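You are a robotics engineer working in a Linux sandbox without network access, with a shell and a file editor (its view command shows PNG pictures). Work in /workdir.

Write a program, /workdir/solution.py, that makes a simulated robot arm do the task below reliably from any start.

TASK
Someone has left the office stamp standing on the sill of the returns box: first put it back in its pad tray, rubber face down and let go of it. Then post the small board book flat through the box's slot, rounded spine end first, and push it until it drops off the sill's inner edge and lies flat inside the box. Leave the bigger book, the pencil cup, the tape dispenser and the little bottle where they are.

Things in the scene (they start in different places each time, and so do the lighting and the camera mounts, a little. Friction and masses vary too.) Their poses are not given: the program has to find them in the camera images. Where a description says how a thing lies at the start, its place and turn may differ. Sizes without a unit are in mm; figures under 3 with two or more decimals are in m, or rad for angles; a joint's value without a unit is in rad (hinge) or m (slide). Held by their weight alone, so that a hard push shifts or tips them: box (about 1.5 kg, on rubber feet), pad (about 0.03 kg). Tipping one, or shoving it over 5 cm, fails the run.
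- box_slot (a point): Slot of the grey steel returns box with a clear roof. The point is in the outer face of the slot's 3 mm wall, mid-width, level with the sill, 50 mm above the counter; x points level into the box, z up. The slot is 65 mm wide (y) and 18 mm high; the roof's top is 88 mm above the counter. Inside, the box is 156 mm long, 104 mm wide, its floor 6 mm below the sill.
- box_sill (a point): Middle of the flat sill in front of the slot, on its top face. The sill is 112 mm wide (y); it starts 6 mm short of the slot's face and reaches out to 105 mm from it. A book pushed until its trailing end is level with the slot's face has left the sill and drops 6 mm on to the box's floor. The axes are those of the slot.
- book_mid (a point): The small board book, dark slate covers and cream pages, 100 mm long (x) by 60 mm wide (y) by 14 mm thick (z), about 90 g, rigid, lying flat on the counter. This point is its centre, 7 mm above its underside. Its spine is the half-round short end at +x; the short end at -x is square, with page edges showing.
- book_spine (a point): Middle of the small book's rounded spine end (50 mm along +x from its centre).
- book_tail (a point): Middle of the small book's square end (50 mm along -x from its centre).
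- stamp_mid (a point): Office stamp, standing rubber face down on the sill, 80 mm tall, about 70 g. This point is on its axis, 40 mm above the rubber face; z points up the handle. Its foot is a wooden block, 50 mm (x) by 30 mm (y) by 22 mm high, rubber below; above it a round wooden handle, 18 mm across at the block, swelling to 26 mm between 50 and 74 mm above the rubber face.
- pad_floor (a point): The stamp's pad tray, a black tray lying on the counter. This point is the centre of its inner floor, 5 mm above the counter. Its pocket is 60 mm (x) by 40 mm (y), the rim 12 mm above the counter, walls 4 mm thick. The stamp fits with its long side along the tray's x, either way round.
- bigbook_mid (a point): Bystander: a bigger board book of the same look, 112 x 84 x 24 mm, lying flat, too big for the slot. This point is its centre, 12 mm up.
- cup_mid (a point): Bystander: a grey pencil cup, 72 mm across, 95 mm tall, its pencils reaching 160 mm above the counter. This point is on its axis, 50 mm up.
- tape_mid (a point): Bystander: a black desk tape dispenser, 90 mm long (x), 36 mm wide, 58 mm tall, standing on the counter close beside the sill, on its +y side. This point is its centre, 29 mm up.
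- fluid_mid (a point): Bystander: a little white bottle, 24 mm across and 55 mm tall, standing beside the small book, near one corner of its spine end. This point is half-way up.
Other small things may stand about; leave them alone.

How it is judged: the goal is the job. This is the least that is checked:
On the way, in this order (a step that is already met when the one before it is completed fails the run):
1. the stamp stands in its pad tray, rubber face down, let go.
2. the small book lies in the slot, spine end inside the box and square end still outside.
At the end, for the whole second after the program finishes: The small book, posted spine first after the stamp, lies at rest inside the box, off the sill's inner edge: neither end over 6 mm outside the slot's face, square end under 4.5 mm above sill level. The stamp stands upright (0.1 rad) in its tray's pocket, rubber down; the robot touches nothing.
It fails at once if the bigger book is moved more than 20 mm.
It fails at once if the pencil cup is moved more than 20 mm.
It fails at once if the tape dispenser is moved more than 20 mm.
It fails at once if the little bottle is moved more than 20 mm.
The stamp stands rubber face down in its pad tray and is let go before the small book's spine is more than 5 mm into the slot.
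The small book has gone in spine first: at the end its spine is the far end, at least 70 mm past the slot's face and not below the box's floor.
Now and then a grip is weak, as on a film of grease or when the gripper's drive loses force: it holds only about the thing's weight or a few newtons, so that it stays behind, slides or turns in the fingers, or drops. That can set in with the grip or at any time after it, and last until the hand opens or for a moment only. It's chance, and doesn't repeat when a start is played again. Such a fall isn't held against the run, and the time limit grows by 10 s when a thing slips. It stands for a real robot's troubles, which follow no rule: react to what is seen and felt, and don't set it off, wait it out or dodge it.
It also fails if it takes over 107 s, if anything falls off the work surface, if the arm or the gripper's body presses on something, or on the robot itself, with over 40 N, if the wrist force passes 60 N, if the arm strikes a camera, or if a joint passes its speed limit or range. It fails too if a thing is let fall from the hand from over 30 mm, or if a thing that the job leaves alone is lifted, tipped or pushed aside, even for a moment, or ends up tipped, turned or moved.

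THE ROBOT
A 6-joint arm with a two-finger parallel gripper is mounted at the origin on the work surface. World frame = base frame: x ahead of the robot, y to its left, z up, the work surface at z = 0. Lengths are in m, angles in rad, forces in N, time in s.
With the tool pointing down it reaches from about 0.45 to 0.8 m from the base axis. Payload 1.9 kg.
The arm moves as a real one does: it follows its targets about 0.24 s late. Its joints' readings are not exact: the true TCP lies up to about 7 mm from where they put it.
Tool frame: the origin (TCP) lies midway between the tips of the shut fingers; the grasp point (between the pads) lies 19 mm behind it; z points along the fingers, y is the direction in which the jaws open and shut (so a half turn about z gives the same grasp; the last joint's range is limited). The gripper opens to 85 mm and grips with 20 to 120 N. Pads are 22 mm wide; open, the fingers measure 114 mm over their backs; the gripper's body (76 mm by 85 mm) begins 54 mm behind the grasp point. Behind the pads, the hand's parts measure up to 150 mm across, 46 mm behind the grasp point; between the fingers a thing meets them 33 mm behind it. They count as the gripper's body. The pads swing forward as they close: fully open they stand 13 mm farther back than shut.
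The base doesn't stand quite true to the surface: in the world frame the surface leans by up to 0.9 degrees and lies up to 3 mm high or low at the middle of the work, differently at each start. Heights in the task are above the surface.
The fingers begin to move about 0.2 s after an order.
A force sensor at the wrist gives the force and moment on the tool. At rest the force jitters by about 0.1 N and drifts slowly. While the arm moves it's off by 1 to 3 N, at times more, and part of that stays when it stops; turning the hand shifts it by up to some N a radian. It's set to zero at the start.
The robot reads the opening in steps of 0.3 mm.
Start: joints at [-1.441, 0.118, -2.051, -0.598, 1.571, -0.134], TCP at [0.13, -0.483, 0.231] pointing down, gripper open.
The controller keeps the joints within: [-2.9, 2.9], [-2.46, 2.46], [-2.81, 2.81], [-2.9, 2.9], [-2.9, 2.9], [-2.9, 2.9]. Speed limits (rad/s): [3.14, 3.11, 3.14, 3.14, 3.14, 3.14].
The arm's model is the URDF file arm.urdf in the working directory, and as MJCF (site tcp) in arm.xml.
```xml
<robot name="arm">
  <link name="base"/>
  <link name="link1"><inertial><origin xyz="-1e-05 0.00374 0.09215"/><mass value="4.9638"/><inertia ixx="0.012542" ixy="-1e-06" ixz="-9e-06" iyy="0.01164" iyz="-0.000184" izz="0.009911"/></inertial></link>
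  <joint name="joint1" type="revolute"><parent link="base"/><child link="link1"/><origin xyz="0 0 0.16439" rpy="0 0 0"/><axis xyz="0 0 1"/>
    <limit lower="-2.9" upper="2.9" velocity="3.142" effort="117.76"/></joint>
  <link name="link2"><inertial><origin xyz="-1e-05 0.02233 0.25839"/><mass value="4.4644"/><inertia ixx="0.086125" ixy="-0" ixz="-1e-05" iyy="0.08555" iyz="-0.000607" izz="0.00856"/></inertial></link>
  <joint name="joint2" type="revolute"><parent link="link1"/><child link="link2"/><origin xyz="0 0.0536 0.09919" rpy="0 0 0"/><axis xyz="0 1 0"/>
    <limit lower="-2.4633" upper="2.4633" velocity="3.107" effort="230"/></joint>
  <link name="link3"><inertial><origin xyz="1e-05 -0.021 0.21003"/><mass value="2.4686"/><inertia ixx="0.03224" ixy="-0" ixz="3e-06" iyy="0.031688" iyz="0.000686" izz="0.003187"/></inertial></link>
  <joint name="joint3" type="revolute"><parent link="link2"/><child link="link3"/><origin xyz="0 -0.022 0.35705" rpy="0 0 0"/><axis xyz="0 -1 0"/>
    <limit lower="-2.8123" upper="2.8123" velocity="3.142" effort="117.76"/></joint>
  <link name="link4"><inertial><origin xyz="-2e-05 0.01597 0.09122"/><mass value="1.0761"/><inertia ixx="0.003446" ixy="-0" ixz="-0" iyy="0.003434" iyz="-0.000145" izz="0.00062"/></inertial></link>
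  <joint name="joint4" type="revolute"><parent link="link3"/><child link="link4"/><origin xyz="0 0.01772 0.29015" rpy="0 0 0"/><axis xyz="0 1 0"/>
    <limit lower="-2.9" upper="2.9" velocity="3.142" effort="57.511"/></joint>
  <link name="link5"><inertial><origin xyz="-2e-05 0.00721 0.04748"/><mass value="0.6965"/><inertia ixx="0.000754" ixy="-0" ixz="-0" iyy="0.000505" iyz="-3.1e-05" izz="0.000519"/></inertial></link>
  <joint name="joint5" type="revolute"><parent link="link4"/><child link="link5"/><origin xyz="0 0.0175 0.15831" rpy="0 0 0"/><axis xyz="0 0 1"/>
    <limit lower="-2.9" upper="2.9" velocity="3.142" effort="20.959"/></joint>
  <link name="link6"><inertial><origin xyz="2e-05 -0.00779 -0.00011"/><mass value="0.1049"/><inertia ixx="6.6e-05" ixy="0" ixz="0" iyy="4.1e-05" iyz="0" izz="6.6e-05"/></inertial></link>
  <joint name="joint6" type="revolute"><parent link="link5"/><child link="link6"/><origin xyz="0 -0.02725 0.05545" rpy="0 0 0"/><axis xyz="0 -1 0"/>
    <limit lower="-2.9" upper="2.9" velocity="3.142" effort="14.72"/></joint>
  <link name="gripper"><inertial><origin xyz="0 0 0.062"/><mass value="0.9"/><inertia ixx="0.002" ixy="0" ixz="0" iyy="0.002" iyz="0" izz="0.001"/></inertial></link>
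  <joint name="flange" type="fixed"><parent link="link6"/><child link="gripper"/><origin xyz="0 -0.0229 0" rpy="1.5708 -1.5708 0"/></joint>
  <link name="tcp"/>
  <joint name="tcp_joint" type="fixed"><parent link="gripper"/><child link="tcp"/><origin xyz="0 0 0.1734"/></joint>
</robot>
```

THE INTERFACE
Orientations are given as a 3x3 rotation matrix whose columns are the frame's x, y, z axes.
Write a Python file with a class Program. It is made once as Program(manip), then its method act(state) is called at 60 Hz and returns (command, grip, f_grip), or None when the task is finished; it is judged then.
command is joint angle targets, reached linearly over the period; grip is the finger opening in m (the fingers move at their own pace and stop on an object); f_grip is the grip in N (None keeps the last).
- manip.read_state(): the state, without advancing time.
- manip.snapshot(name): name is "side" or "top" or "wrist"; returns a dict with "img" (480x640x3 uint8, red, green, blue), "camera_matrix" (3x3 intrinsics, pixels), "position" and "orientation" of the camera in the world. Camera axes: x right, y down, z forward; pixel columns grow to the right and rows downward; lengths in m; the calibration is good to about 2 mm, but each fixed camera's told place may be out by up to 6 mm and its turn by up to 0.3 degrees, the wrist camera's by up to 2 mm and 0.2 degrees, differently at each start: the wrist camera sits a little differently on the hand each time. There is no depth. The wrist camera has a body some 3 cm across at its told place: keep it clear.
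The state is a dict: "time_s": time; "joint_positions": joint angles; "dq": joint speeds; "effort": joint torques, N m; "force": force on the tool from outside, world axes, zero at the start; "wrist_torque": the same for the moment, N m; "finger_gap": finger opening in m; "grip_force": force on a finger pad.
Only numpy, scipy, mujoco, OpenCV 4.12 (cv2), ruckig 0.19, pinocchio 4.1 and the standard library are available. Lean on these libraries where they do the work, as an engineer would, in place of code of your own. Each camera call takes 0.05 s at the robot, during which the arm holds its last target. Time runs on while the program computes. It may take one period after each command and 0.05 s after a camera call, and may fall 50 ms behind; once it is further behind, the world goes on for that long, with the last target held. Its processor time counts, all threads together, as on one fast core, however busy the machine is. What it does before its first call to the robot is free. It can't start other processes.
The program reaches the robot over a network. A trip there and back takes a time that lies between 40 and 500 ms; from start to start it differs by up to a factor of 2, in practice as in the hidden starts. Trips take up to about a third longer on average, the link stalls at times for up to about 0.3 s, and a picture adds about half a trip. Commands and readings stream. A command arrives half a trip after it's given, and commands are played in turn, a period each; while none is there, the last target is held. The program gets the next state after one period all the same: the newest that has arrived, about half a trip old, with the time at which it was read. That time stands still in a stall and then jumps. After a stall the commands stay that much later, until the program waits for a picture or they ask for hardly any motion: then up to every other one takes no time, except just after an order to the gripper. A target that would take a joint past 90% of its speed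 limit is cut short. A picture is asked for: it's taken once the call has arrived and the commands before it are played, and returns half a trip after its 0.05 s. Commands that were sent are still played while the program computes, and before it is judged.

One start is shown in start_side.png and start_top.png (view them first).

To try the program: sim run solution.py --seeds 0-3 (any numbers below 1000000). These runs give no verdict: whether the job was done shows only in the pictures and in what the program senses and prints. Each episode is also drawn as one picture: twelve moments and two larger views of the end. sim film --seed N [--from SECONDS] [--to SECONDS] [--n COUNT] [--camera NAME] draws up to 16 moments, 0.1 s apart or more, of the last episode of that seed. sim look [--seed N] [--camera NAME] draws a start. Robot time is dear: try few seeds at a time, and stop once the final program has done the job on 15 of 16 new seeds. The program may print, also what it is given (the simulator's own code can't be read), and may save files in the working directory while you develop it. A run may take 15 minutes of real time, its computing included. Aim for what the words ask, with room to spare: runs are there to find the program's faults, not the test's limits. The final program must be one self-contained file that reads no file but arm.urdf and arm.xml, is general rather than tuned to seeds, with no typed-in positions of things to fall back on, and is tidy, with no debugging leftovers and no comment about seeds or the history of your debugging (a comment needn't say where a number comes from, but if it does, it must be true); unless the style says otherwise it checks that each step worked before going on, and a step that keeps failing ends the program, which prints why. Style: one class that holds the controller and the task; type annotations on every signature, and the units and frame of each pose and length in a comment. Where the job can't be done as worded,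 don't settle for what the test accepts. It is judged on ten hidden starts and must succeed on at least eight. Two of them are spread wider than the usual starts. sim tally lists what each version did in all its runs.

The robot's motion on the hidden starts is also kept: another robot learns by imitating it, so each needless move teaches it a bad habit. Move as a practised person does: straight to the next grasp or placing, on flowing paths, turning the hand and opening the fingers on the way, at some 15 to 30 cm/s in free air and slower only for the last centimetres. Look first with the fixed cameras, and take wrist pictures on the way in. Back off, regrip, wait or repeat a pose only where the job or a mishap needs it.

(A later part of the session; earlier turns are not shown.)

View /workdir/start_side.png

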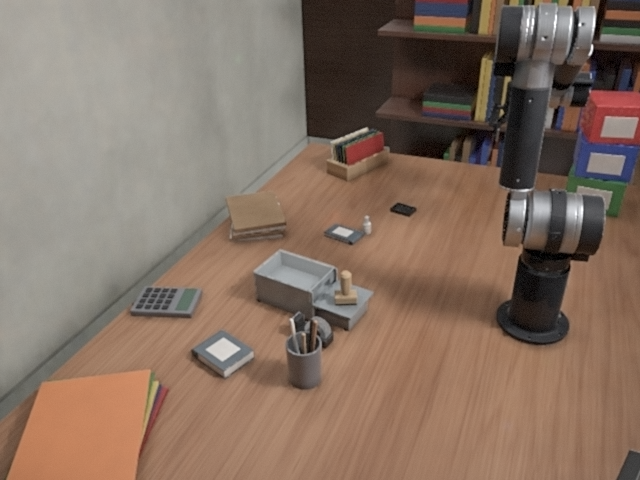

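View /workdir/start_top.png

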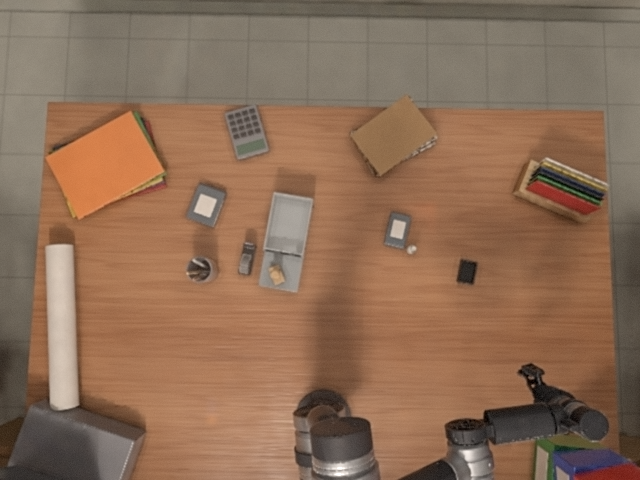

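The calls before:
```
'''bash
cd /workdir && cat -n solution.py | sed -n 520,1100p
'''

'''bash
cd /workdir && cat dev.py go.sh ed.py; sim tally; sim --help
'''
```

```text
   520	
   521	    def _wait(self, seconds: float) -> Steps:
   522	        for _ in range(round(seconds / PERIOD)):
   523	            yield
   524	
   525	    def _travel(self, goal: Array, rise: float = 0.0, opening: float | None = None, speed: float = SPEED) -> Steps:
   526	        """Go straight up by rise, then to a tool pose on the lowest arch that clears everything."""
   527	        start, end = self.target + rise * UP, self._coordinates(goal)
   528	        gap = WIDTH[self.held] if self.held else max(self.opening, opening or 0)
   529	        basis = BPoly(np.eye(6)[:, None], [0, 1])(np.linspace(0, 1, 41))
   530	        progress = basis[:, 3:].sum(axis=1, keepdims=True)
   531	        path = start + progress * (end - start)
   532	        radius = np.linalg.norm(path[:, :2], axis=1, keepdims=True)
   533	        bulge = max(0, min(0.45, radius[0, 0], radius[-1, 0]) - radius.min())  # keeps the hand off the base
   534	        path[:, :2] *= 1 + bulge * np.sin(np.pi * progress) / radius
   535	        wanted = np.minimum(MARGIN, self._clearance(np.array([start, end]), gap).min(axis=0) - 0.003)
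   536	        floor = np.full(len(path), -np.inf)  # the least height of the TCP along the way
   537	        for height in np.arange(min(start[2], end[2]), 0.32, 0.01):
   538	            path[:, 2] = height
   539	            blocked = (self._clearance(path, gap) < wanted).any(axis=1)
   540	            floor[blocked] = height + 0.005
   541	            if not blocked.any():
   542	                break
   543	        lifts = 0.06 * np.linalg.norm((end - start)[:2]) + np.arange(0, 0.3, 0.01)
   544	        arches = np.array([(start[2], start[2] + a, start[2] + a, end[2] + b, end[2] + b, end[2])
   545	                           for a, b in product(lifts + 0.7 * rise, lifts)]) @ basis.T
   546	        costs = 100 * np.maximum(floor - arches, 0)[:, 3:-3].max(axis=1) + arches.max(axis=1) + arches.mean(axis=1)
   547	        path[:, 2] = arches[costs.argmin()]
   548	        yield from self._follow(np.vstack([self.target, path]), speed, opening=opening)
   549	
   550	    def _glide(self, controls: Sequence[Array], speed: float, creep: float = 0.0, may_touch: bool = False) -> Steps:
   551	        """Follow the Bezier curve from here by way of these tool poses."""
   552	        points = np.array([self.target] + [self._coordinates(pose) for pose in controls])
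   553	        yield from self._follow(BPoly(points[:, None], [0, 1])(np.linspace(0, 1, 40)), speed, creep, may_touch)
   554	
   555	    def _follow(self, path: Array, speed: float, creep: float = 0.0, may_touch: bool = False,
   556	                opening: float | None = None) -> Steps:
   557	        """Move along a path at speed (m/s), the last creep metres slowly, setting the opening on the way.
   558	
   559	        Meeting something ends the move, and is a mishap unless may_touch. So is trouble with the grip.
   560	        """
   561	        strides = np.linalg.norm(np.diff(path, axis=0) * np.repeat([1, TURN_RADIUS], 3), axis=1)
   562	        turns = np.abs(np.diff(self._joint_path(path), axis=0)).max(axis=1)
   563	        along = np.r_[0, np.cumsum(np.maximum(strides, TURN_RADIUS * turns) + 1e-9)]
   564	        curve, length = make_interp_spline(along, path, k=1), along[-1]
   565	        planner, now, out = ruckig.Ruckig(1, PERIOD), ruckig.InputParameter(1), ruckig.OutputParameter(1)
   566	        now.max_acceleration, now.max_jerk = [ACCELERATION], [JERK]
   567	        legs = [(length, 0.0, CREEP if creep else speed)]  # end of the leg, speed there, top speed
   568	        if creep and length > creep + 0.005:
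   569	            legs.insert(0, (length - creep, CREEP, speed))
   570	        mishap = None
   571	        while legs:
   572	            now.target_position, now.target_velocity, now.max_velocity = ([value] for value in legs[0])
   573	            if planner.update(now, out) != ruckig.Result.Working:
   574	                legs.pop(0)
   575	            out.pass_to_input(now)
   576	            previous = self.target
   577	            self._command(curve(min(out.new_position[0], length)))
   578	            if opening is not None and out.new_position[0] > 0.4 * length:
   579	                self.opening = opening
   580	            yield
   581	            heading = (self.target - previous)[:3] / (np.linalg.norm((self.target - previous)[:3]) + 1e-9)
   582	            if (self.free_force - self.state["force"]) @ heading > BUMP_FORCE:
   583	                reached = self._forward(self.state["joint_positions"])
   584	                self._command(self._coordinates(self._moved(reached, -MM * heading)))
   585	                mishap = mishap if may_touch else "the hand met something on its way"
   586	                break
   587	            if trouble := self._grip_trouble(heading):
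   588	                mishap, legs = trouble, [(length, 0.0, speed)]
   589	                now.control_interface = ruckig.ControlInterface.Velocity  # brakes to a stop
   590	        if mishap:
   591	            raise RuntimeError(mishap)
   592	
   593	    def _grip_trouble(self, heading: Array) -> str | None:
   594	        """Notice that the held thing is gone, or that the grip turns weak while it is being lifted."""
   595	        name = self.held
   596	        if name and self.state["finger_gap"] < WIDTH[name] - 0.006:
   597	            self.held, self.grip_failing, self.opening = None, False, OPENING[name]
   598	            self.dropped_at = self._forward(self.state["joint_positions"])[:3, 3]
   599	            return f"the {name} slipped from the fingers"
   600	        lifting = heading[2] > 0.7 and np.linalg.norm(self.target[:2] - self.touched[:2, 3]) < 0.01
   601	        if name and lifting and self.state["grip_force"] < WEAK_GRIP and not self.grip_failing:
   602	            self.grip_failing = True
   603	            return f"the grip on the {name} turned weak"
   604	        return None
   605	
   606	    def _command(self, target: Array) -> None:
   607	        self.joints, self.target = self._inverse(target, self.joints, 2), target
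   608	
   609	    def _ease_first_joint(self) -> Array:
   610	        """The joint command, with a brief lead whenever the first joint reverses, which friction makes it slow to do."""
   611	        self.swing = np.clip(self.swing + (self.joints[0] - self.last_bearing) / (0.2 * STICKING), -1, 1)
   612	        self.settled_swing += (self.swing - self.settled_swing) * PERIOD / STICKING_TIME
   613	        self.last_bearing = self.joints[0]
   614	        return self.joints + STICKING * (self.swing - self.settled_swing) * np.eye(6)[0]
   615	
   616	    def _forward(self, joints: Array) -> Array:
   617	        self.arm_data.qpos[:] = joints
   618	        mujoco.mj_kinematics(self.arm, self.arm_data)
   619	        return self._frame(self.arm_data.site_xmat[0].reshape(3, 3), self.arm_data.site_xpos[0])
   620	
   621	    def _inverse(self, target: Array, joints: Array, iterations: int) -> Array:
   622	        """Joint angles for hand coordinates close to those of the given joint angles."""
   623	        goal, jacobian = self._tool(target), np.zeros((6, 6))
   624	        for _ in range(iterations):
   625	            error = self._difference(goal, self._forward(joints))
   626	            mujoco.mj_comPos(self.arm, self.arm_data)
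   627	            mujoco.mj_jacSite(self.arm, self.arm_data, jacobian[:3], jacobian[3:], 0)
   628	            joints = joints + np.linalg.solve(jacobian.T @ jacobian + 1e-6 * np.eye(6), jacobian.T @ error)
   629	        return joints
   630	
   631	    def _joint_path(self, path: Array) -> Array:
   632	        """Rough joint angles along a path that starts here."""
   633	        return np.array(list(accumulate(path[1:], lambda joints, target: self._inverse(target, joints, 1), initial=self.joints)))
   634	
   635	    def _reachable(self, stops: Sequence[Array]) -> bool:
   636	        """Whether the arm can go from here through these hand coordinates, clear of joint limits and singular poses."""
   637	        path = np.vstack([np.linspace(start, end, 16) for start, end in zip([self.target, *stops], stops)])
   638	        joints = self._joint_path(path)
   639	        return bool((np.abs(joints[:, 2:] - [-1.58, 0, np.pi / 2, 0]) < [1.1, 2.45, 1.1, TWIST_LIMIT + 0.01]).all())
   640	
   641	    def _clearance(self, path: Array, gap: float, ignore: Sequence[str] = (), above: float = -np.inf) -> Array:
   642	        """Room left by hand, camera, wrist and load: a row per path point, a column per obstacle whose top is above a height."""
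   643	        half, back = gap / 2 / MM, self._setback(gap) / MM
   644	        balls = [(x, side * (half + out), -back - z, radius) for side in (-1, 1)  # tool frame, mm
   645	                 for x, out, z, radius in ((-6, 3, 5, 5), (6, 3, 5, 5), (0, 5, 26, 12), (0, 10, 56, 20))]
   646	        balls += [(0, -50, -78, 25), (0, 50, -78, 25), (0, 0, -98, 45), (0, 0, -135, 45), (*self.mount[:3, 3] / MM, 20)]
   647	        if self.held:
   648	            balls += [(*point / MM, 0) for point in self._apply(self.in_hand, CARRIED[self.held] * MM)]
   649	        balls = np.array(balls) * MM
   650	        axes = Rotation.from_euler("ZYX", path[:, 3:]).as_matrix() @ DOWN
   651	        bearing = self._bearing(path)
   652	        across = np.c_[-np.sin(bearing), np.cos(bearing), np.zeros(len(path))]
   653	        link = np.cross(axes[:, :, 2], across)
   654	        link /= np.linalg.norm(link, axis=1, keepdims=True)
   655	        wrist = [path[:, :3] - WRIST_LENGTH * axes[:, :, 2] - a * link - b * across
   656	                 for a, b in ((0, 0), (0.1, 0), (LINK_LENGTH, 0), (LINK_LENGTH, 0.045), (LINK_LENGTH, 0.09))]
   657	        centres = np.concatenate([path[:, None, :3] + balls[:, :3] @ axes.transpose(0, 2, 1), np.stack(wrist, axis=1)], axis=1)
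   658	        radii = np.r_[balls[:, 3], np.full(len(wrist), 0.043)]
   659	        room = []
   660	        for name in sorted(self.poses.keys() - {self.held, *ignore}):
   661	            x, y, z = np.moveaxis(self._apply(np.linalg.inv(self.poses[name]), centres) / MM, -1, 0)
   662	            for footprint, top in COLUMNS[name]:
   663	                if self.poses[name][2, 3] + top * MM > above:
   664	                    room.append((self._distance(self._outside(footprint, x, y), z - top) * MM - radii).min(axis=1))
   665	        return np.stack(room, axis=1)
   666	
   667	    def _room_around(self, point: Array) -> float:
   668	        """Distance over the counter from a world point to the nearest thing other than the stamp."""
   669	        return min(self._outside(footprint, *self._apply(np.linalg.inv(self.poses[name]), point)[:2] / MM) * MM
   670	                   for name in self.poses.keys() - {"counter", "stamp"} for footprint, _ in COLUMNS[name])
   671	
   672	    # ---- Finding things in the top picture ----
   673	
   674	    def _picture(self, camera: str) -> Record:
   675	        """A view: the picture as (brightness, warmth, yellowness), the camera's matrix and pose, and the hand's pose."""
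   676	        shot = self.manip.snapshot(camera)
   677	        self.state = self.manip.read_state()
   678	        self.free_force = self.state["force"]
   679	        image = shot["img"].astype(np.float32)
   680	        red, green = (image[::8, ::8, :2] - image[::8, ::8, 2:]).reshape(-1, 2).T
   681	        wood = red >= np.percentile(red, 60)
   682	        hue = green[wood].sum() / max(red[wood].sum(), 1)  # the counter's, which is given zero yellowness
   683	        mix = np.float32([[0.299, 0.587, 0.114], [1, 0, -1], [-4 * hue, 4, 4 * hue - 4]])
   684	        view = {"colour": cv2.transform(image, mix), "matrix": shot["camera_matrix"],
   685	                "pose": self._frame(shot["orientation"], shot["position"])}
   686	        if camera == "wrist":
   687	            view["tool"] = view["pose"] @ np.linalg.inv(self.told_mount)
   688	            view["pose"] = view["tool"] @ self.mount
   689	            view["fingers"] = self._fingers(self.state["finger_gap"])
   690	        return view
   691	
   692	    def _survey(self) -> None:
   693	        """Find every thing's rough pose by matching its look in plan views of the arm's working area."""
   694	        view = self._picture("top")
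   695	        corner, size = np.array([0.2, -0.64]), (176, 320)  # world x and y of the first cell; cells along x and y
   696	        low, high, sill = (self._plan(view, height, corner, size) for height in (0.014, 0.065, 0.075))
   697	        free = np.ones(size[::-1], bool)
   698	        cells = np.dstack([*np.meshgrid(*(c + CELL * np.arange(n) for c, n in zip(corner, size))), np.zeros(free.shape)])
   699	
   700	        def near(name: str, spots: Sequence[tuple[float, float]], radius: float) -> Array:
   701	            """The cells within a radius of some spots in a thing's frame."""
   702	            local = self._apply(np.linalg.inv(self.poses[name]), cells)
   703	            return np.any([np.hypot(local[..., 0] - x, local[..., 1] - y) < radius for x, y in spots], axis=0)
   704	
   705	        def find(name: str, plan: Array, height: float, degrees: Sequence[float], allowed: Array, least: float) -> None:
   706	            """Set a thing's pose, its origin at this height, from the best match at these yaws."""
   707	            cell, yaw, score = self._match(plan, name, np.radians(degrees), allowed)
   708	            if len(degrees) > 3:
   709	                close = np.linalg.norm(cells - cells[cell], axis=2) < 2 * CELL
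   710	                cell, yaw, score = self._match(plan, name, yaw + np.radians(range(-6, 7, 2)), close)
   711	            if score < least:
   712	                raise RuntimeError(f"the top camera does not show the {name}")
   713	            self.poses[name] = self._pose([*cells[cell][:2], height], yaw)
   714	            local = self._apply(np.linalg.inv(self.poses[name]), cells) / MM
   715	            outside = self._outside(LOOKS[name][0][0], local[..., 0], local[..., 1])
   716	            free[outside < 15] = False
   717	            low[outside < 3] = 0
   718	
   719	        find("box", high, 0.05, range(-66, 67, 6), free, 0.5)
   720	        find("stamp", sill - [1, 0], 0.05, range(0, 180, 15), near("box", [(-0.055, 0)], 0.045), 0.1)
   721	        heading = np.degrees(self._yaw(self.poses["box"]))
   722	        find("tape", low, 0.0, heading + np.array([-6, 0, 6]), near("box", [(-0.045, 0.1)], 0.03), -np.inf)
   723	        find("bigbook", low, 0.0, range(0, 180, 15), free, 0.5)
   724	        find("book", low, 0.007, range(0, 360, 12), free, 0.5)
   725	        find("bottle", low, 0.0, [0], near("book", list(product((-0.048, 0.048), (-0.053, 0.053))), 0.018), -np.inf)
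   726	        if self._within("book", "bottle")[0, 3] < 0:  # the bottle stands at the spine's end
   727	            self.poses["book"] = self.poses["book"] @ self._pose([0, 0, 0], np.pi)
< truncated lines 209-327 >
...6	
   847	    def _outline(self, view: Record, name: str, pose: Array, behind: str | None) -> tuple[Array, Array, Array, Array]:
   848	        """A thing's visible outline: points in its own frame, their pixels, inward normals in the picture, contrasts."""
   849	        shape, eye = self.shapes[name], view["pose"][:3, 3]
   850	        points, _, _, first, second = shape["edges"]
   851	        sight = points - self._apply(np.linalg.inv(pose), eye)
   852	        on_rim = (sight * first).sum(axis=1) * (sight * second).sum(axis=1) < 0
   853	        points, tangents, inward = shape["edges"][:3, on_rim]
   854	        world = self._apply(pose, np.array([points, points + MM * tangents, points + MM * inward]))
   855	        pixels, ahead, inside = self._project(view, world)
   856	        normals = (ahead - pixels)[:, ::-1] * [1, -1]
   857	        lengths = np.linalg.norm(normals, axis=1)
   858	        normals *= (np.sign((normals * (inside - pixels)).sum(axis=1)) / (lengths + 1e-9))[:, None]
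   859	        keep = (lengths > 0.5) & ((pixels > 6) & (pixels < np.subtract(view["colour"].shape[1::-1], 7))).all(axis=1)
   860	        # Pose, solids, margin, and how far along the line of sight they count (1 is at the point).
   861	        # The stamp's edges do not show against the stamp itself.
   862	        blockers = [(pose, shape["solids"], -0.2 * MM, 2 if "stamp" in name else 1), (view["tool"], view["fingers"], MM, 1)]
   863	        if behind:
   864	            blockers.append((self.poses[behind], self.shapes[behind]["solids"], 2 * MM, 1))
   865	        for frame, solids, margin, depth in blockers:
   866	            ends = self._apply(np.linalg.inv(frame), np.vstack([eye, world[0]]))
   867	            for planes in solids:
   868	                heights = ends @ planes[:, :3].T + planes[:, 3] - margin
   869	                approach = heights[0] - heights[1:]
   870	                crossing = heights[0] / np.where(approach == 0, 1e-12, approach)
   871	                keep &= (np.where(approach >= 0, crossing, 0).max(axis=1)
   872	                         > np.where(approach < 0, crossing, depth).min(axis=1, initial=depth))
   873	        return points[keep], pixels[keep], normals[keep], shape["contrasts"][on_rim][keep]
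   874	
   875	    @staticmethod
   876	    def _edge_offsets(view: Record, pixels: Array, normals: Array, contrasts: Array, reach: float) -> tuple[Array, Array]:
   877	        """How many pixels along each normal the best-matching edge lies, and whether there is one within reach."""
   878	        across = np.arange(-reach - 1, reach + 1.25, 0.5)
   879	        line = pixels[:, None] + across[:, None] * normals[:, None]
   880	        along = normals[:, None, ::-1] * [1, -1]
   881	        profile = np.mean([cv2.remap(view["colour"], np.float32(line + k * along), None, cv2.INTER_CUBIC)
   882	                           for k in range(-2, 3)], axis=0)
   883	        slope = profile[:, 2:] - profile[:, :-2]
   884	        strength = np.hypot(slope[..., 0], np.linalg.norm(slope[..., 1:] * (contrasts[:, None, 1:3] != 0), axis=2))
   885	        agreement = np.maximum((slope * contrasts[:, None, :3]).sum(axis=2), contrasts[:, 3:] * strength)
   886	        before, middle, after = strength[:, :-2], strength[:, 1:-1], strength[:, 2:]
   887	        score = middle * agreement[:, 1:-1] * ((middle > before) & (middle >= after)) * np.exp(-(across[2:-2] / reach) ** 2)
   888	        peak = np.arange(len(pixels)), score.argmax(axis=1)
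   889	        bend = np.minimum(before[peak] - 2 * middle[peak] + after[peak], -1e-6)
   890	        found = score[peak] > LEAST_EDGE
   891	        return found * (across[2:-2][peak[1]] + 0.25 * (before[peak] - after[peak]) / bend), found
   892	
   893	    # ---- Shapes: given in mm in the thing's own frame, stored in m ----
   894	
   895	    def _build_shapes(self) -> dict[str, Record]:
   896	        block, rim, line = self._block, self._rim, self._line
   897	        darker, lighter = (-1, 0, 0, 0), (1, 0, 0, 0)
   898	        arc = np.linspace(0, np.pi, 9)
   899	        book = np.vstack([[(43 + 7 * np.sin(a), y, 7 * np.cos(a)) for a, y in product(arc, (-30, 30))],
   900	                          block((-50,), (-30, 30), (-7, 7))])
   901	        foot = block((-25, 25), (-15, 15), (2.5, 22))  # the wood above the rubber
   902	        handle = np.array([(r * np.cos(a), r * np.sin(a), z) for (r, z), a in
   903	                           product(((9, 22), (13, 50), (13, 74), (10, 80)), np.radians(range(0, 360, 30)))])
   904	        tray = block((-34, 34), (-24, 24), (-5, 7))
   905	        sill = block((-105, -6), (-56, 56), (-4, 0))
   906	        walls = [block((0, 163), (-56, 56), (-47, 34)), block((-6, 0), (52, 56), (-47, 34)), block((-6, 0), (-56, -52), (-47, 34))]
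   907	        pad = [(side * (6.2 + 4.6 * np.sin(a)), -17.7 + 4.6 * np.cos(a)) for side, a in product((-1, 1), arc[:5])]
   908	        pads = [np.array([(x, side * y, z) for (x, z), y in product(pad + [(-10.8, -50), (10.8, -50)], (42.6, 49))])
   909	                for side in (-1, 1)]  # fully open, in the tool frame
   910	        pad_rims = [edge for corners in pads for edge in rim(corners, 1.2)
   911	                    if abs(edge[0, 1]) < 43 * MM or edge[0, 2] > -24 * MM]  # the rest lies against the finger
   912	        wood = (0.1, 0.25, 0.5, 0.25)
   913	        label = line([(-29, -18), (21, -18), (21, 18), (-29, 18), (-29, -18)], 7), lighter
   914	        parts = {  # the convex solids, and the edges with their contrasts
   915	            "pads": (pads, [(pad_rims, darker)]),
   916	            "box": ([sill, *walls], [(line([(-6, 56), (-105, 56), (-105, -56), (-6, -56)], 0), (0, -1, 0, 0.3)),
   917	                                     (line([(-6, -50), (-6, 50)], 0), (1, 0, 0, 0.5)),
   918	                                     (line([(0, 50), (0, -50)], 34), lighter),
   919	                                     (line([(3, -52), (159, -52), (159, 52), (3, 52), (3, -52)], 34), darker)]),
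   920	            "tray": ([tray], [(rim(tray), (-0.5, -1, 0, 0.2)),
   921	                              (line([(-30, -20), (30, -20), (30, 20), (-30, 20), (-30, -20)], 7), darker)]),
   922	            "stamp": ([foot, handle], [(rim(foot) + rim(handle, 2), wood)]),
   923	            "stamp foot": ([foot, handle], [(rim(foot, 1.5), (0.5, 0.5, 0.5, 0))]),  # shows well against the tray
   924	            "book": ([book], [(rim(book), (-0.4, -1, 0, 0.35)), label]),
   925	            "book label": ([book], [label]),  # shows well through the roof
   926	        }
   927	        return {name: {"solids": [self._planes(corners) for corners in solids],
   928	                       "edges": np.stack([edge for edges, _ in groups for edge in edges], axis=1),
   929	                       "contrasts": np.array([contrast for edges, contrast in groups for _ in edges], float)}
   930	                for name, (solids, groups) in parts.items()}
   931	
   932	    def _fingers(self, gap: float) -> list[Array]:
   933	        """The solids of pads, fingers and knuckles in the tool frame, at an opening in m."""
   934	        half, tip = gap / 2 / MM, -self._setback(gap) / MM
   935	        sizes = ((11, (0.5, 7), (0, 40)), (8, (6, 15), (8, 40)), (19, (1, 36), (38, 60)))
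   936	        return [self._planes(self._block((-x, x), side * (half + np.array(ys)), tip - np.array(zs)))
   937	                for (x, ys, zs), side in product(sizes, (-1, 1))]
   938	
   939	    @staticmethod
   940	    def _block(xs: Sequence[float], ys: Sequence[float], zs: Sequence[float]) -> Array:
   941	        return np.array(list(product(xs, ys, zs)), float)
   942	
   943	    @staticmethod
   944	    def _planes(corners: Array) -> Array:
   945	        return np.unique(ConvexHull(corners).equations.round(6), axis=0) * [1, 1, 1, MM]
   946	
   947	    def _rim(self, corners: Array, spacing: float = 3.0) -> list[Array]:
   948	        """Points along the edges of a convex solid."""
   949	        hull, points = ConvexHull(corners), []
   950	        for face, neighbours in enumerate(hull.neighbors):
   951	            for other in neighbours[neighbours > face]:
   952	                first, second = hull.equations[[face, other], :3]
   953	                start, end = corners[np.intersect1d(hull.simplices[face], hull.simplices[other])]
   954	                if first @ second < 0.9999:
   955	                    points += self._edge(start, end, spacing, -first - second, first, second)
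   956	        return points
   957	
   958	    def _line(self, corners: Sequence[tuple[float, float]], height: float) -> list[Array]:
   959	        """Points along a level line that is seen from any side; its contrast is that of its left."""
   960	        corners, up = np.c_[corners, np.full(len(corners), height)], UP[:3]
   961	        return [point for start, end in zip(corners, corners[1:])
   962	                for point in self._edge(start, end, 3.0, np.cross(up, end - start), up, -up)]
   963	
   964	    @staticmethod
   965	    def _edge(start: Array, end: Array, spacing: float, inward: Array, first: Array, second: Array) -> list[Array]:
   966	        """Points along an edge, each as rows: position, tangent, inward direction, the two faces' normals."""
   967	        length = np.linalg.norm(end - start)
   968	        count = round(length / spacing) if length > 2 else 0
   969	        return [np.array([(start + (end - start) * (k + 0.5) / count) * MM, (end - start) / length,
   970	                          inward / np.linalg.norm(inward), first, second])
   971	                for k in (range(1, count - 1) if count > 3 else range(count))]
   972	
   973	    # ---- Geometry ----
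   974	
   975	    @staticmethod
   976	    def _frame(rotation: Array, position: Sequence[float]) -> Array:
   977	        pose = np.eye(4)
   978	        pose[:3, :3], pose[:3, 3] = rotation, position
   979	        return pose
   980	
   981	    def _pose(self, position: Sequence[float], yaw: float = 0.0) -> Array:
   982	        return self._frame(Rotation.from_rotvec([0, 0, yaw]).as_matrix(), position)
   983	
   984	    def _moved(self, pose: Array, shift: Array) -> Array:
   985	        return self._frame(pose[:3, :3], pose[:3, 3] + shift)
   986	
   987	    def _turned(self, pose: Array, degrees: Sequence[float]) -> list[Array]:
   988	        """A pose turned on the spot about the vertical, by each of these angles."""
   989	        return [self._pose(pose[:3, 3], turn) @ self._frame(pose[:3, :3], [0, 0, 0]) for turn in np.radians(degrees)]
   990	
   991	    def _shifted(self, tool: Array, up: float, ahead: float = 0.0) -> Array:
   992	        """A tool pose moved up, and level towards the camera's side."""
   993	        yaw = self._yaw(tool)
   994	        return self._moved(tool, np.array([ahead * np.cos(yaw), ahead * np.sin(yaw), up]))
   995	
   996	    def _within(self, frame: str, name: str) -> Array:
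   997	        """One thing's pose in another's frame."""
   998	        return np.linalg.inv(self.poses[frame]) @ self.poses[name]
   999	
  1000	    def _leaning(self, lean: float) -> Array:
  1001	        """Tool pose at the origin of a level frame, fingers down and leaning towards its x."""
  1002	        return self._tool(np.array([0, 0, 0, 0, -lean, 0]))
  1003	
  1004	    def _fingertips(self, lean: float, gap: float) -> Array:
  1005	        """Like _leaning, but with the fingertips, at this opening, TIP_HEIGHT above the origin."""
  1006	        return (self._pose([0, 0, TIP_HEIGHT + 0.011 * np.sin(abs(lean))]) @ self._leaning(lean)
  1007	                @ self._pose([0, 0, self._setback(gap)]))
  1008	
  1009	    @staticmethod
  1010	    def _setback(gap: float) -> float:
  1011	        """How far behind the TCP the fingertips stand at an opening: they swing on links."""
  1012	        return 0.0572 - np.sqrt(0.0575 ** 2 - (gap / 2 - 0.0057) ** 2)
  1013	
  1014	    def _tool(self, coordinates: Array) -> Array:
  1015	        return self._frame(Rotation.from_euler("ZYX", coordinates[3:]).as_matrix() @ DOWN, coordinates[:3])
  1016	
  1017	    def _coordinates(self, tool: Array) -> Array:
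  1018	        """Hand coordinates for a tool pose, with the nearest yaw that the last joint allows."""
  1019	        coordinates = np.r_[tool[:3, 3], Rotation.from_matrix(tool[:3, :3] @ DOWN).as_euler("ZYX")]
  1020	        twist = self._twist(coordinates[None])[0]
  1021	        coordinates[3] += twist - np.clip((twist + np.pi) % (2 * np.pi) - np.pi, -TWIST_LIMIT, TWIST_LIMIT)
  1022	        return coordinates
  1023	
  1024	    @staticmethod
  1025	    def _bearing(path: Array) -> Array:
  1026	        """The first joint's angles along a path."""
  1027	        wrist = path[:, :3] + WRIST_LENGTH * Rotation.from_euler("ZYX", path[:, 3:]).as_matrix()[:, :, 2]
  1028	        return np.arctan2(wrist[:, 1], wrist[:, 0]) - np.arcsin(ARM_OFFSET / np.hypot(wrist[:, 0], wrist[:, 1]))
  1029	
  1030	    @staticmethod
  1031	    def _wrist_radius(tool: Array) -> float:
  1032	        """The wrist's distance from the base axis at a tool pose."""
  1033	        return np.linalg.norm(tool[:2, 3] - WRIST_LENGTH * tool[:2, 2])
  1034	
  1035	    def _twist(self, path: Array) -> Array:
  1036	        """The last joint's angles along a path, for a hand that points about down."""
  1037	        return self._bearing(path) - path[:, 3]
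  1038	
  1039	    @staticmethod
  1040	    def _yaw(pose: Array) -> float:
  1041	        return np.arctan2(pose[1, 0], pose[0, 0])
  1042	
  1043	    @staticmethod
  1044	    def _apply(pose: Array, points: Array) -> Array:
  1045	        return points @ pose[:3, :3].T + pose[:3, 3]
  1046	
  1047	    @staticmethod
  1048	    def _difference(goal: Array, pose: Array) -> Array:
  1049	        """The shift and the rotation vector, in world axes, that take a pose to a goal."""
  1050	        return np.r_[goal[:3, 3] - pose[:3, 3], Rotation.from_matrix(goal[:3, :3] @ pose[:3, :3].T).as_rotvec()]
  1051	
  1052	    @staticmethod
  1053	    def _project(view: Record, points: Array) -> Array:
  1054	        """The pixels of world points."""
  1055	        rays = (points - view["pose"][:3, 3]) @ view["pose"][:3, :3] @ view["matrix"].T
  1056	        return rays[..., :2] / np.maximum(rays[..., 2:], MM)
  1057	
  1058	    def _outside(self, footprint: Footprint, x: Array, y: Array) -> Array:
  1059	        """Signed distance from a footprint, all in mm in the thing's frame."""
  1060	        x0, x1, half, radius = footprint
  1061	        return self._distance(np.maximum(x0 - x, x - x1), np.abs(y) - half) - radius
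  1062	
  1063	    @staticmethod
  1064	    def _distance(first: Array, second: Array) -> Array:
  1065	        """Signed distance from a square corner, given those from its two faces."""
  1066	        return np.hypot(np.maximum(first, 0), np.maximum(second, 0)) + np.minimum(np.maximum(first, second), 0)
```

```text
import numpy as np,pickle,traceback,time
from scipy.spatial.transform import Rotation as Ro
ns={};exec(compile(open('solution.py').read(),'solution.py','exec'),ns);Base=ns['Program']
def show(T): return ' '.join(f'{v:.1f}' for v in np.r_[T[:3,3]*1000,Ro.from_matrix(T[:3,:3]).as_euler('xyz',degrees=True)])
class Tap:
    def __init__(s,m): s.m=m;s.shots=[]
    def read_state(s): return s.m.read_state()
    def snapshot(s,n): v=s.m.snapshot(n);s.shots.append(v);return v
class Dev(Base):
    def __init__(s,m):
        s.log=[];s.views=[];s.fits=[];s.ev=[];s.tap=Tap(m);super().__init__(s.tap)
    def _picture(s,c):
        v=super()._picture(c);v['k']=len(s.views);v['t']=s.state['time_s'];s.views.append(v);return v
    inner=False
    def _fit(s,view,name,guess,spread,behind=None):
        r=super()._fit(view,name,guess,spread,behind)
        if not s.inner: s.fits.append(dict(k=view['k'],name=name,guess=guess,spread=spread,behind=behind,poses=dict(s.poses),pose=r[0],q=r[1]))
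        return r
    def _best_fit(s,view,name,guesses,spread,behind=None,reach=28):
        s.inner=True;r=super()._best_fit(view,name,guesses,spread,behind,reach);s.inner=False
        s.fits.append(dict(k=view['k'],name=name,guess=guesses[len(guesses)//2],guesses=guesses,reach=reach,spread=spread,behind=behind,poses=dict(s.poses),pose=r[0],q=r[1]));return r
    ins=None
    def _insert_book(s):
        s.ins=(s.poses['box'],s.in_hand);yield from super()._insert_book()
    def act(s,st):
        try: r=super().act(st)
        except Exception: print(traceback.format_exc()[-500:]);r=None
        g=s.steps;names=[]
        while g is not None and hasattr(g,'gi_code'): names.append(g.gi_code.co_name);g=g.gi_yieldfrom
        s.log.append((st,s.target.copy(),s.opening,'/'.join(names[1:])))
        if r is None:
            n='%05d'%(int(abs(s.tap.shots[0]['position'][0])*1e7)%100000)
            for v,sh in zip(s.views,s.tap.shots): v.pop('colour');v['img']=sh['img']
            pickle.dump(dict(log=s.log,views=s.views,fits=s.fits,shots=[{k:x for k,x in v.items() if k!='img'} for v in s.tap.shots]),open(f'rec/{n}.pkl','wb'))
            print('rec',n,'support',' '.join(f"{f['name']}:{f['q']:.2f}" for f in s.fits))
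            try: print('stamp in tray',show(s._within('tray','stamp')),'| book in box',show(s._within('box','book')))
            except Exception: pass
            e=[]
            for st,x,g,nm in s.log:
                if '_insert_book' in nm and g==0 and s.ins is not None:
                    T=np.linalg.inv(s.ins[0])@s._forward(st['joint_positions'])@s.ins[1];sp=(T@[.045,0,0,1])[:3]*1000
                    if sp[0]>-5: e.append(sp)
            if e: e=np.array(e);print('entry y %.1f..%.1f  z %.1f..%.1f'%(e[:,1].min(),e[:,1].max(),e[:,2].min()-7,e[:,2].max()-7),'max F %.1f'%max(np.linalg.norm(l[0]['force']) for l in s.log),'twist %.2f'%max(abs(l[0]['joint_positions'][5]) for l in s.log))
        return r
Program=Dev
sim run ${2:-dev.py} --seeds $1 | grep -v "drawn\|printed" | sed 's/  peaks (.*): / /'
import re
def rep_method(src,name,new):
    m=re.search(r'(    @staticmethod\n)?    def %s\(.*?(?=\n    @staticmethod|\n    def |\n    # ----|\Z)'%name,src,re.S);assert m,name
    return src[:m.start()]+new.strip('\n')+'\n'+src[m.end():]
def rep(src,a,b):
    assert src.count(a)==1,(src.count(a),a);return src.replace(a,b)
version 1, grab.py: 1 runs, on seeds 0; peak wrist force 0 N, highest fall 0 mm, largest shift of a thing to be left alone 0 mm
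version 2, grab.py: 15 runs, on seeds 1-15; peak wrist force 0 N, highest fall 0 mm, largest shift of a thing to be left alone 0 mm
version 3, explore.py: 1 runs, on seeds 0; peak wrist force 1 N, highest fall 0 mm, largest shift of a thing to be left alone 0 mm
version 4, dev.py: 5 runs, on seeds 0-1; peak wrist force 9 N, highest fall 0 mm, largest shift of a thing to be left alone 0 mm
version 5, dev.py: 6 runs, on seeds 2-7; peak wrist force 11 N, highest fall 0 mm, largest shift of a thing to be left alone 0 mm
version 6, dev.py: 14 runs, on seeds 2-15; peak wrist force 28 N, highest fall 7 mm, largest shift of a thing to be left alone 0 mm
The program as it stands hasn't run.
usage: sim [-h] {run,look,film,tally} ...

positional arguments:
  {run,look,film,tally}

options:
  -h, --help            show this help message and exit
```

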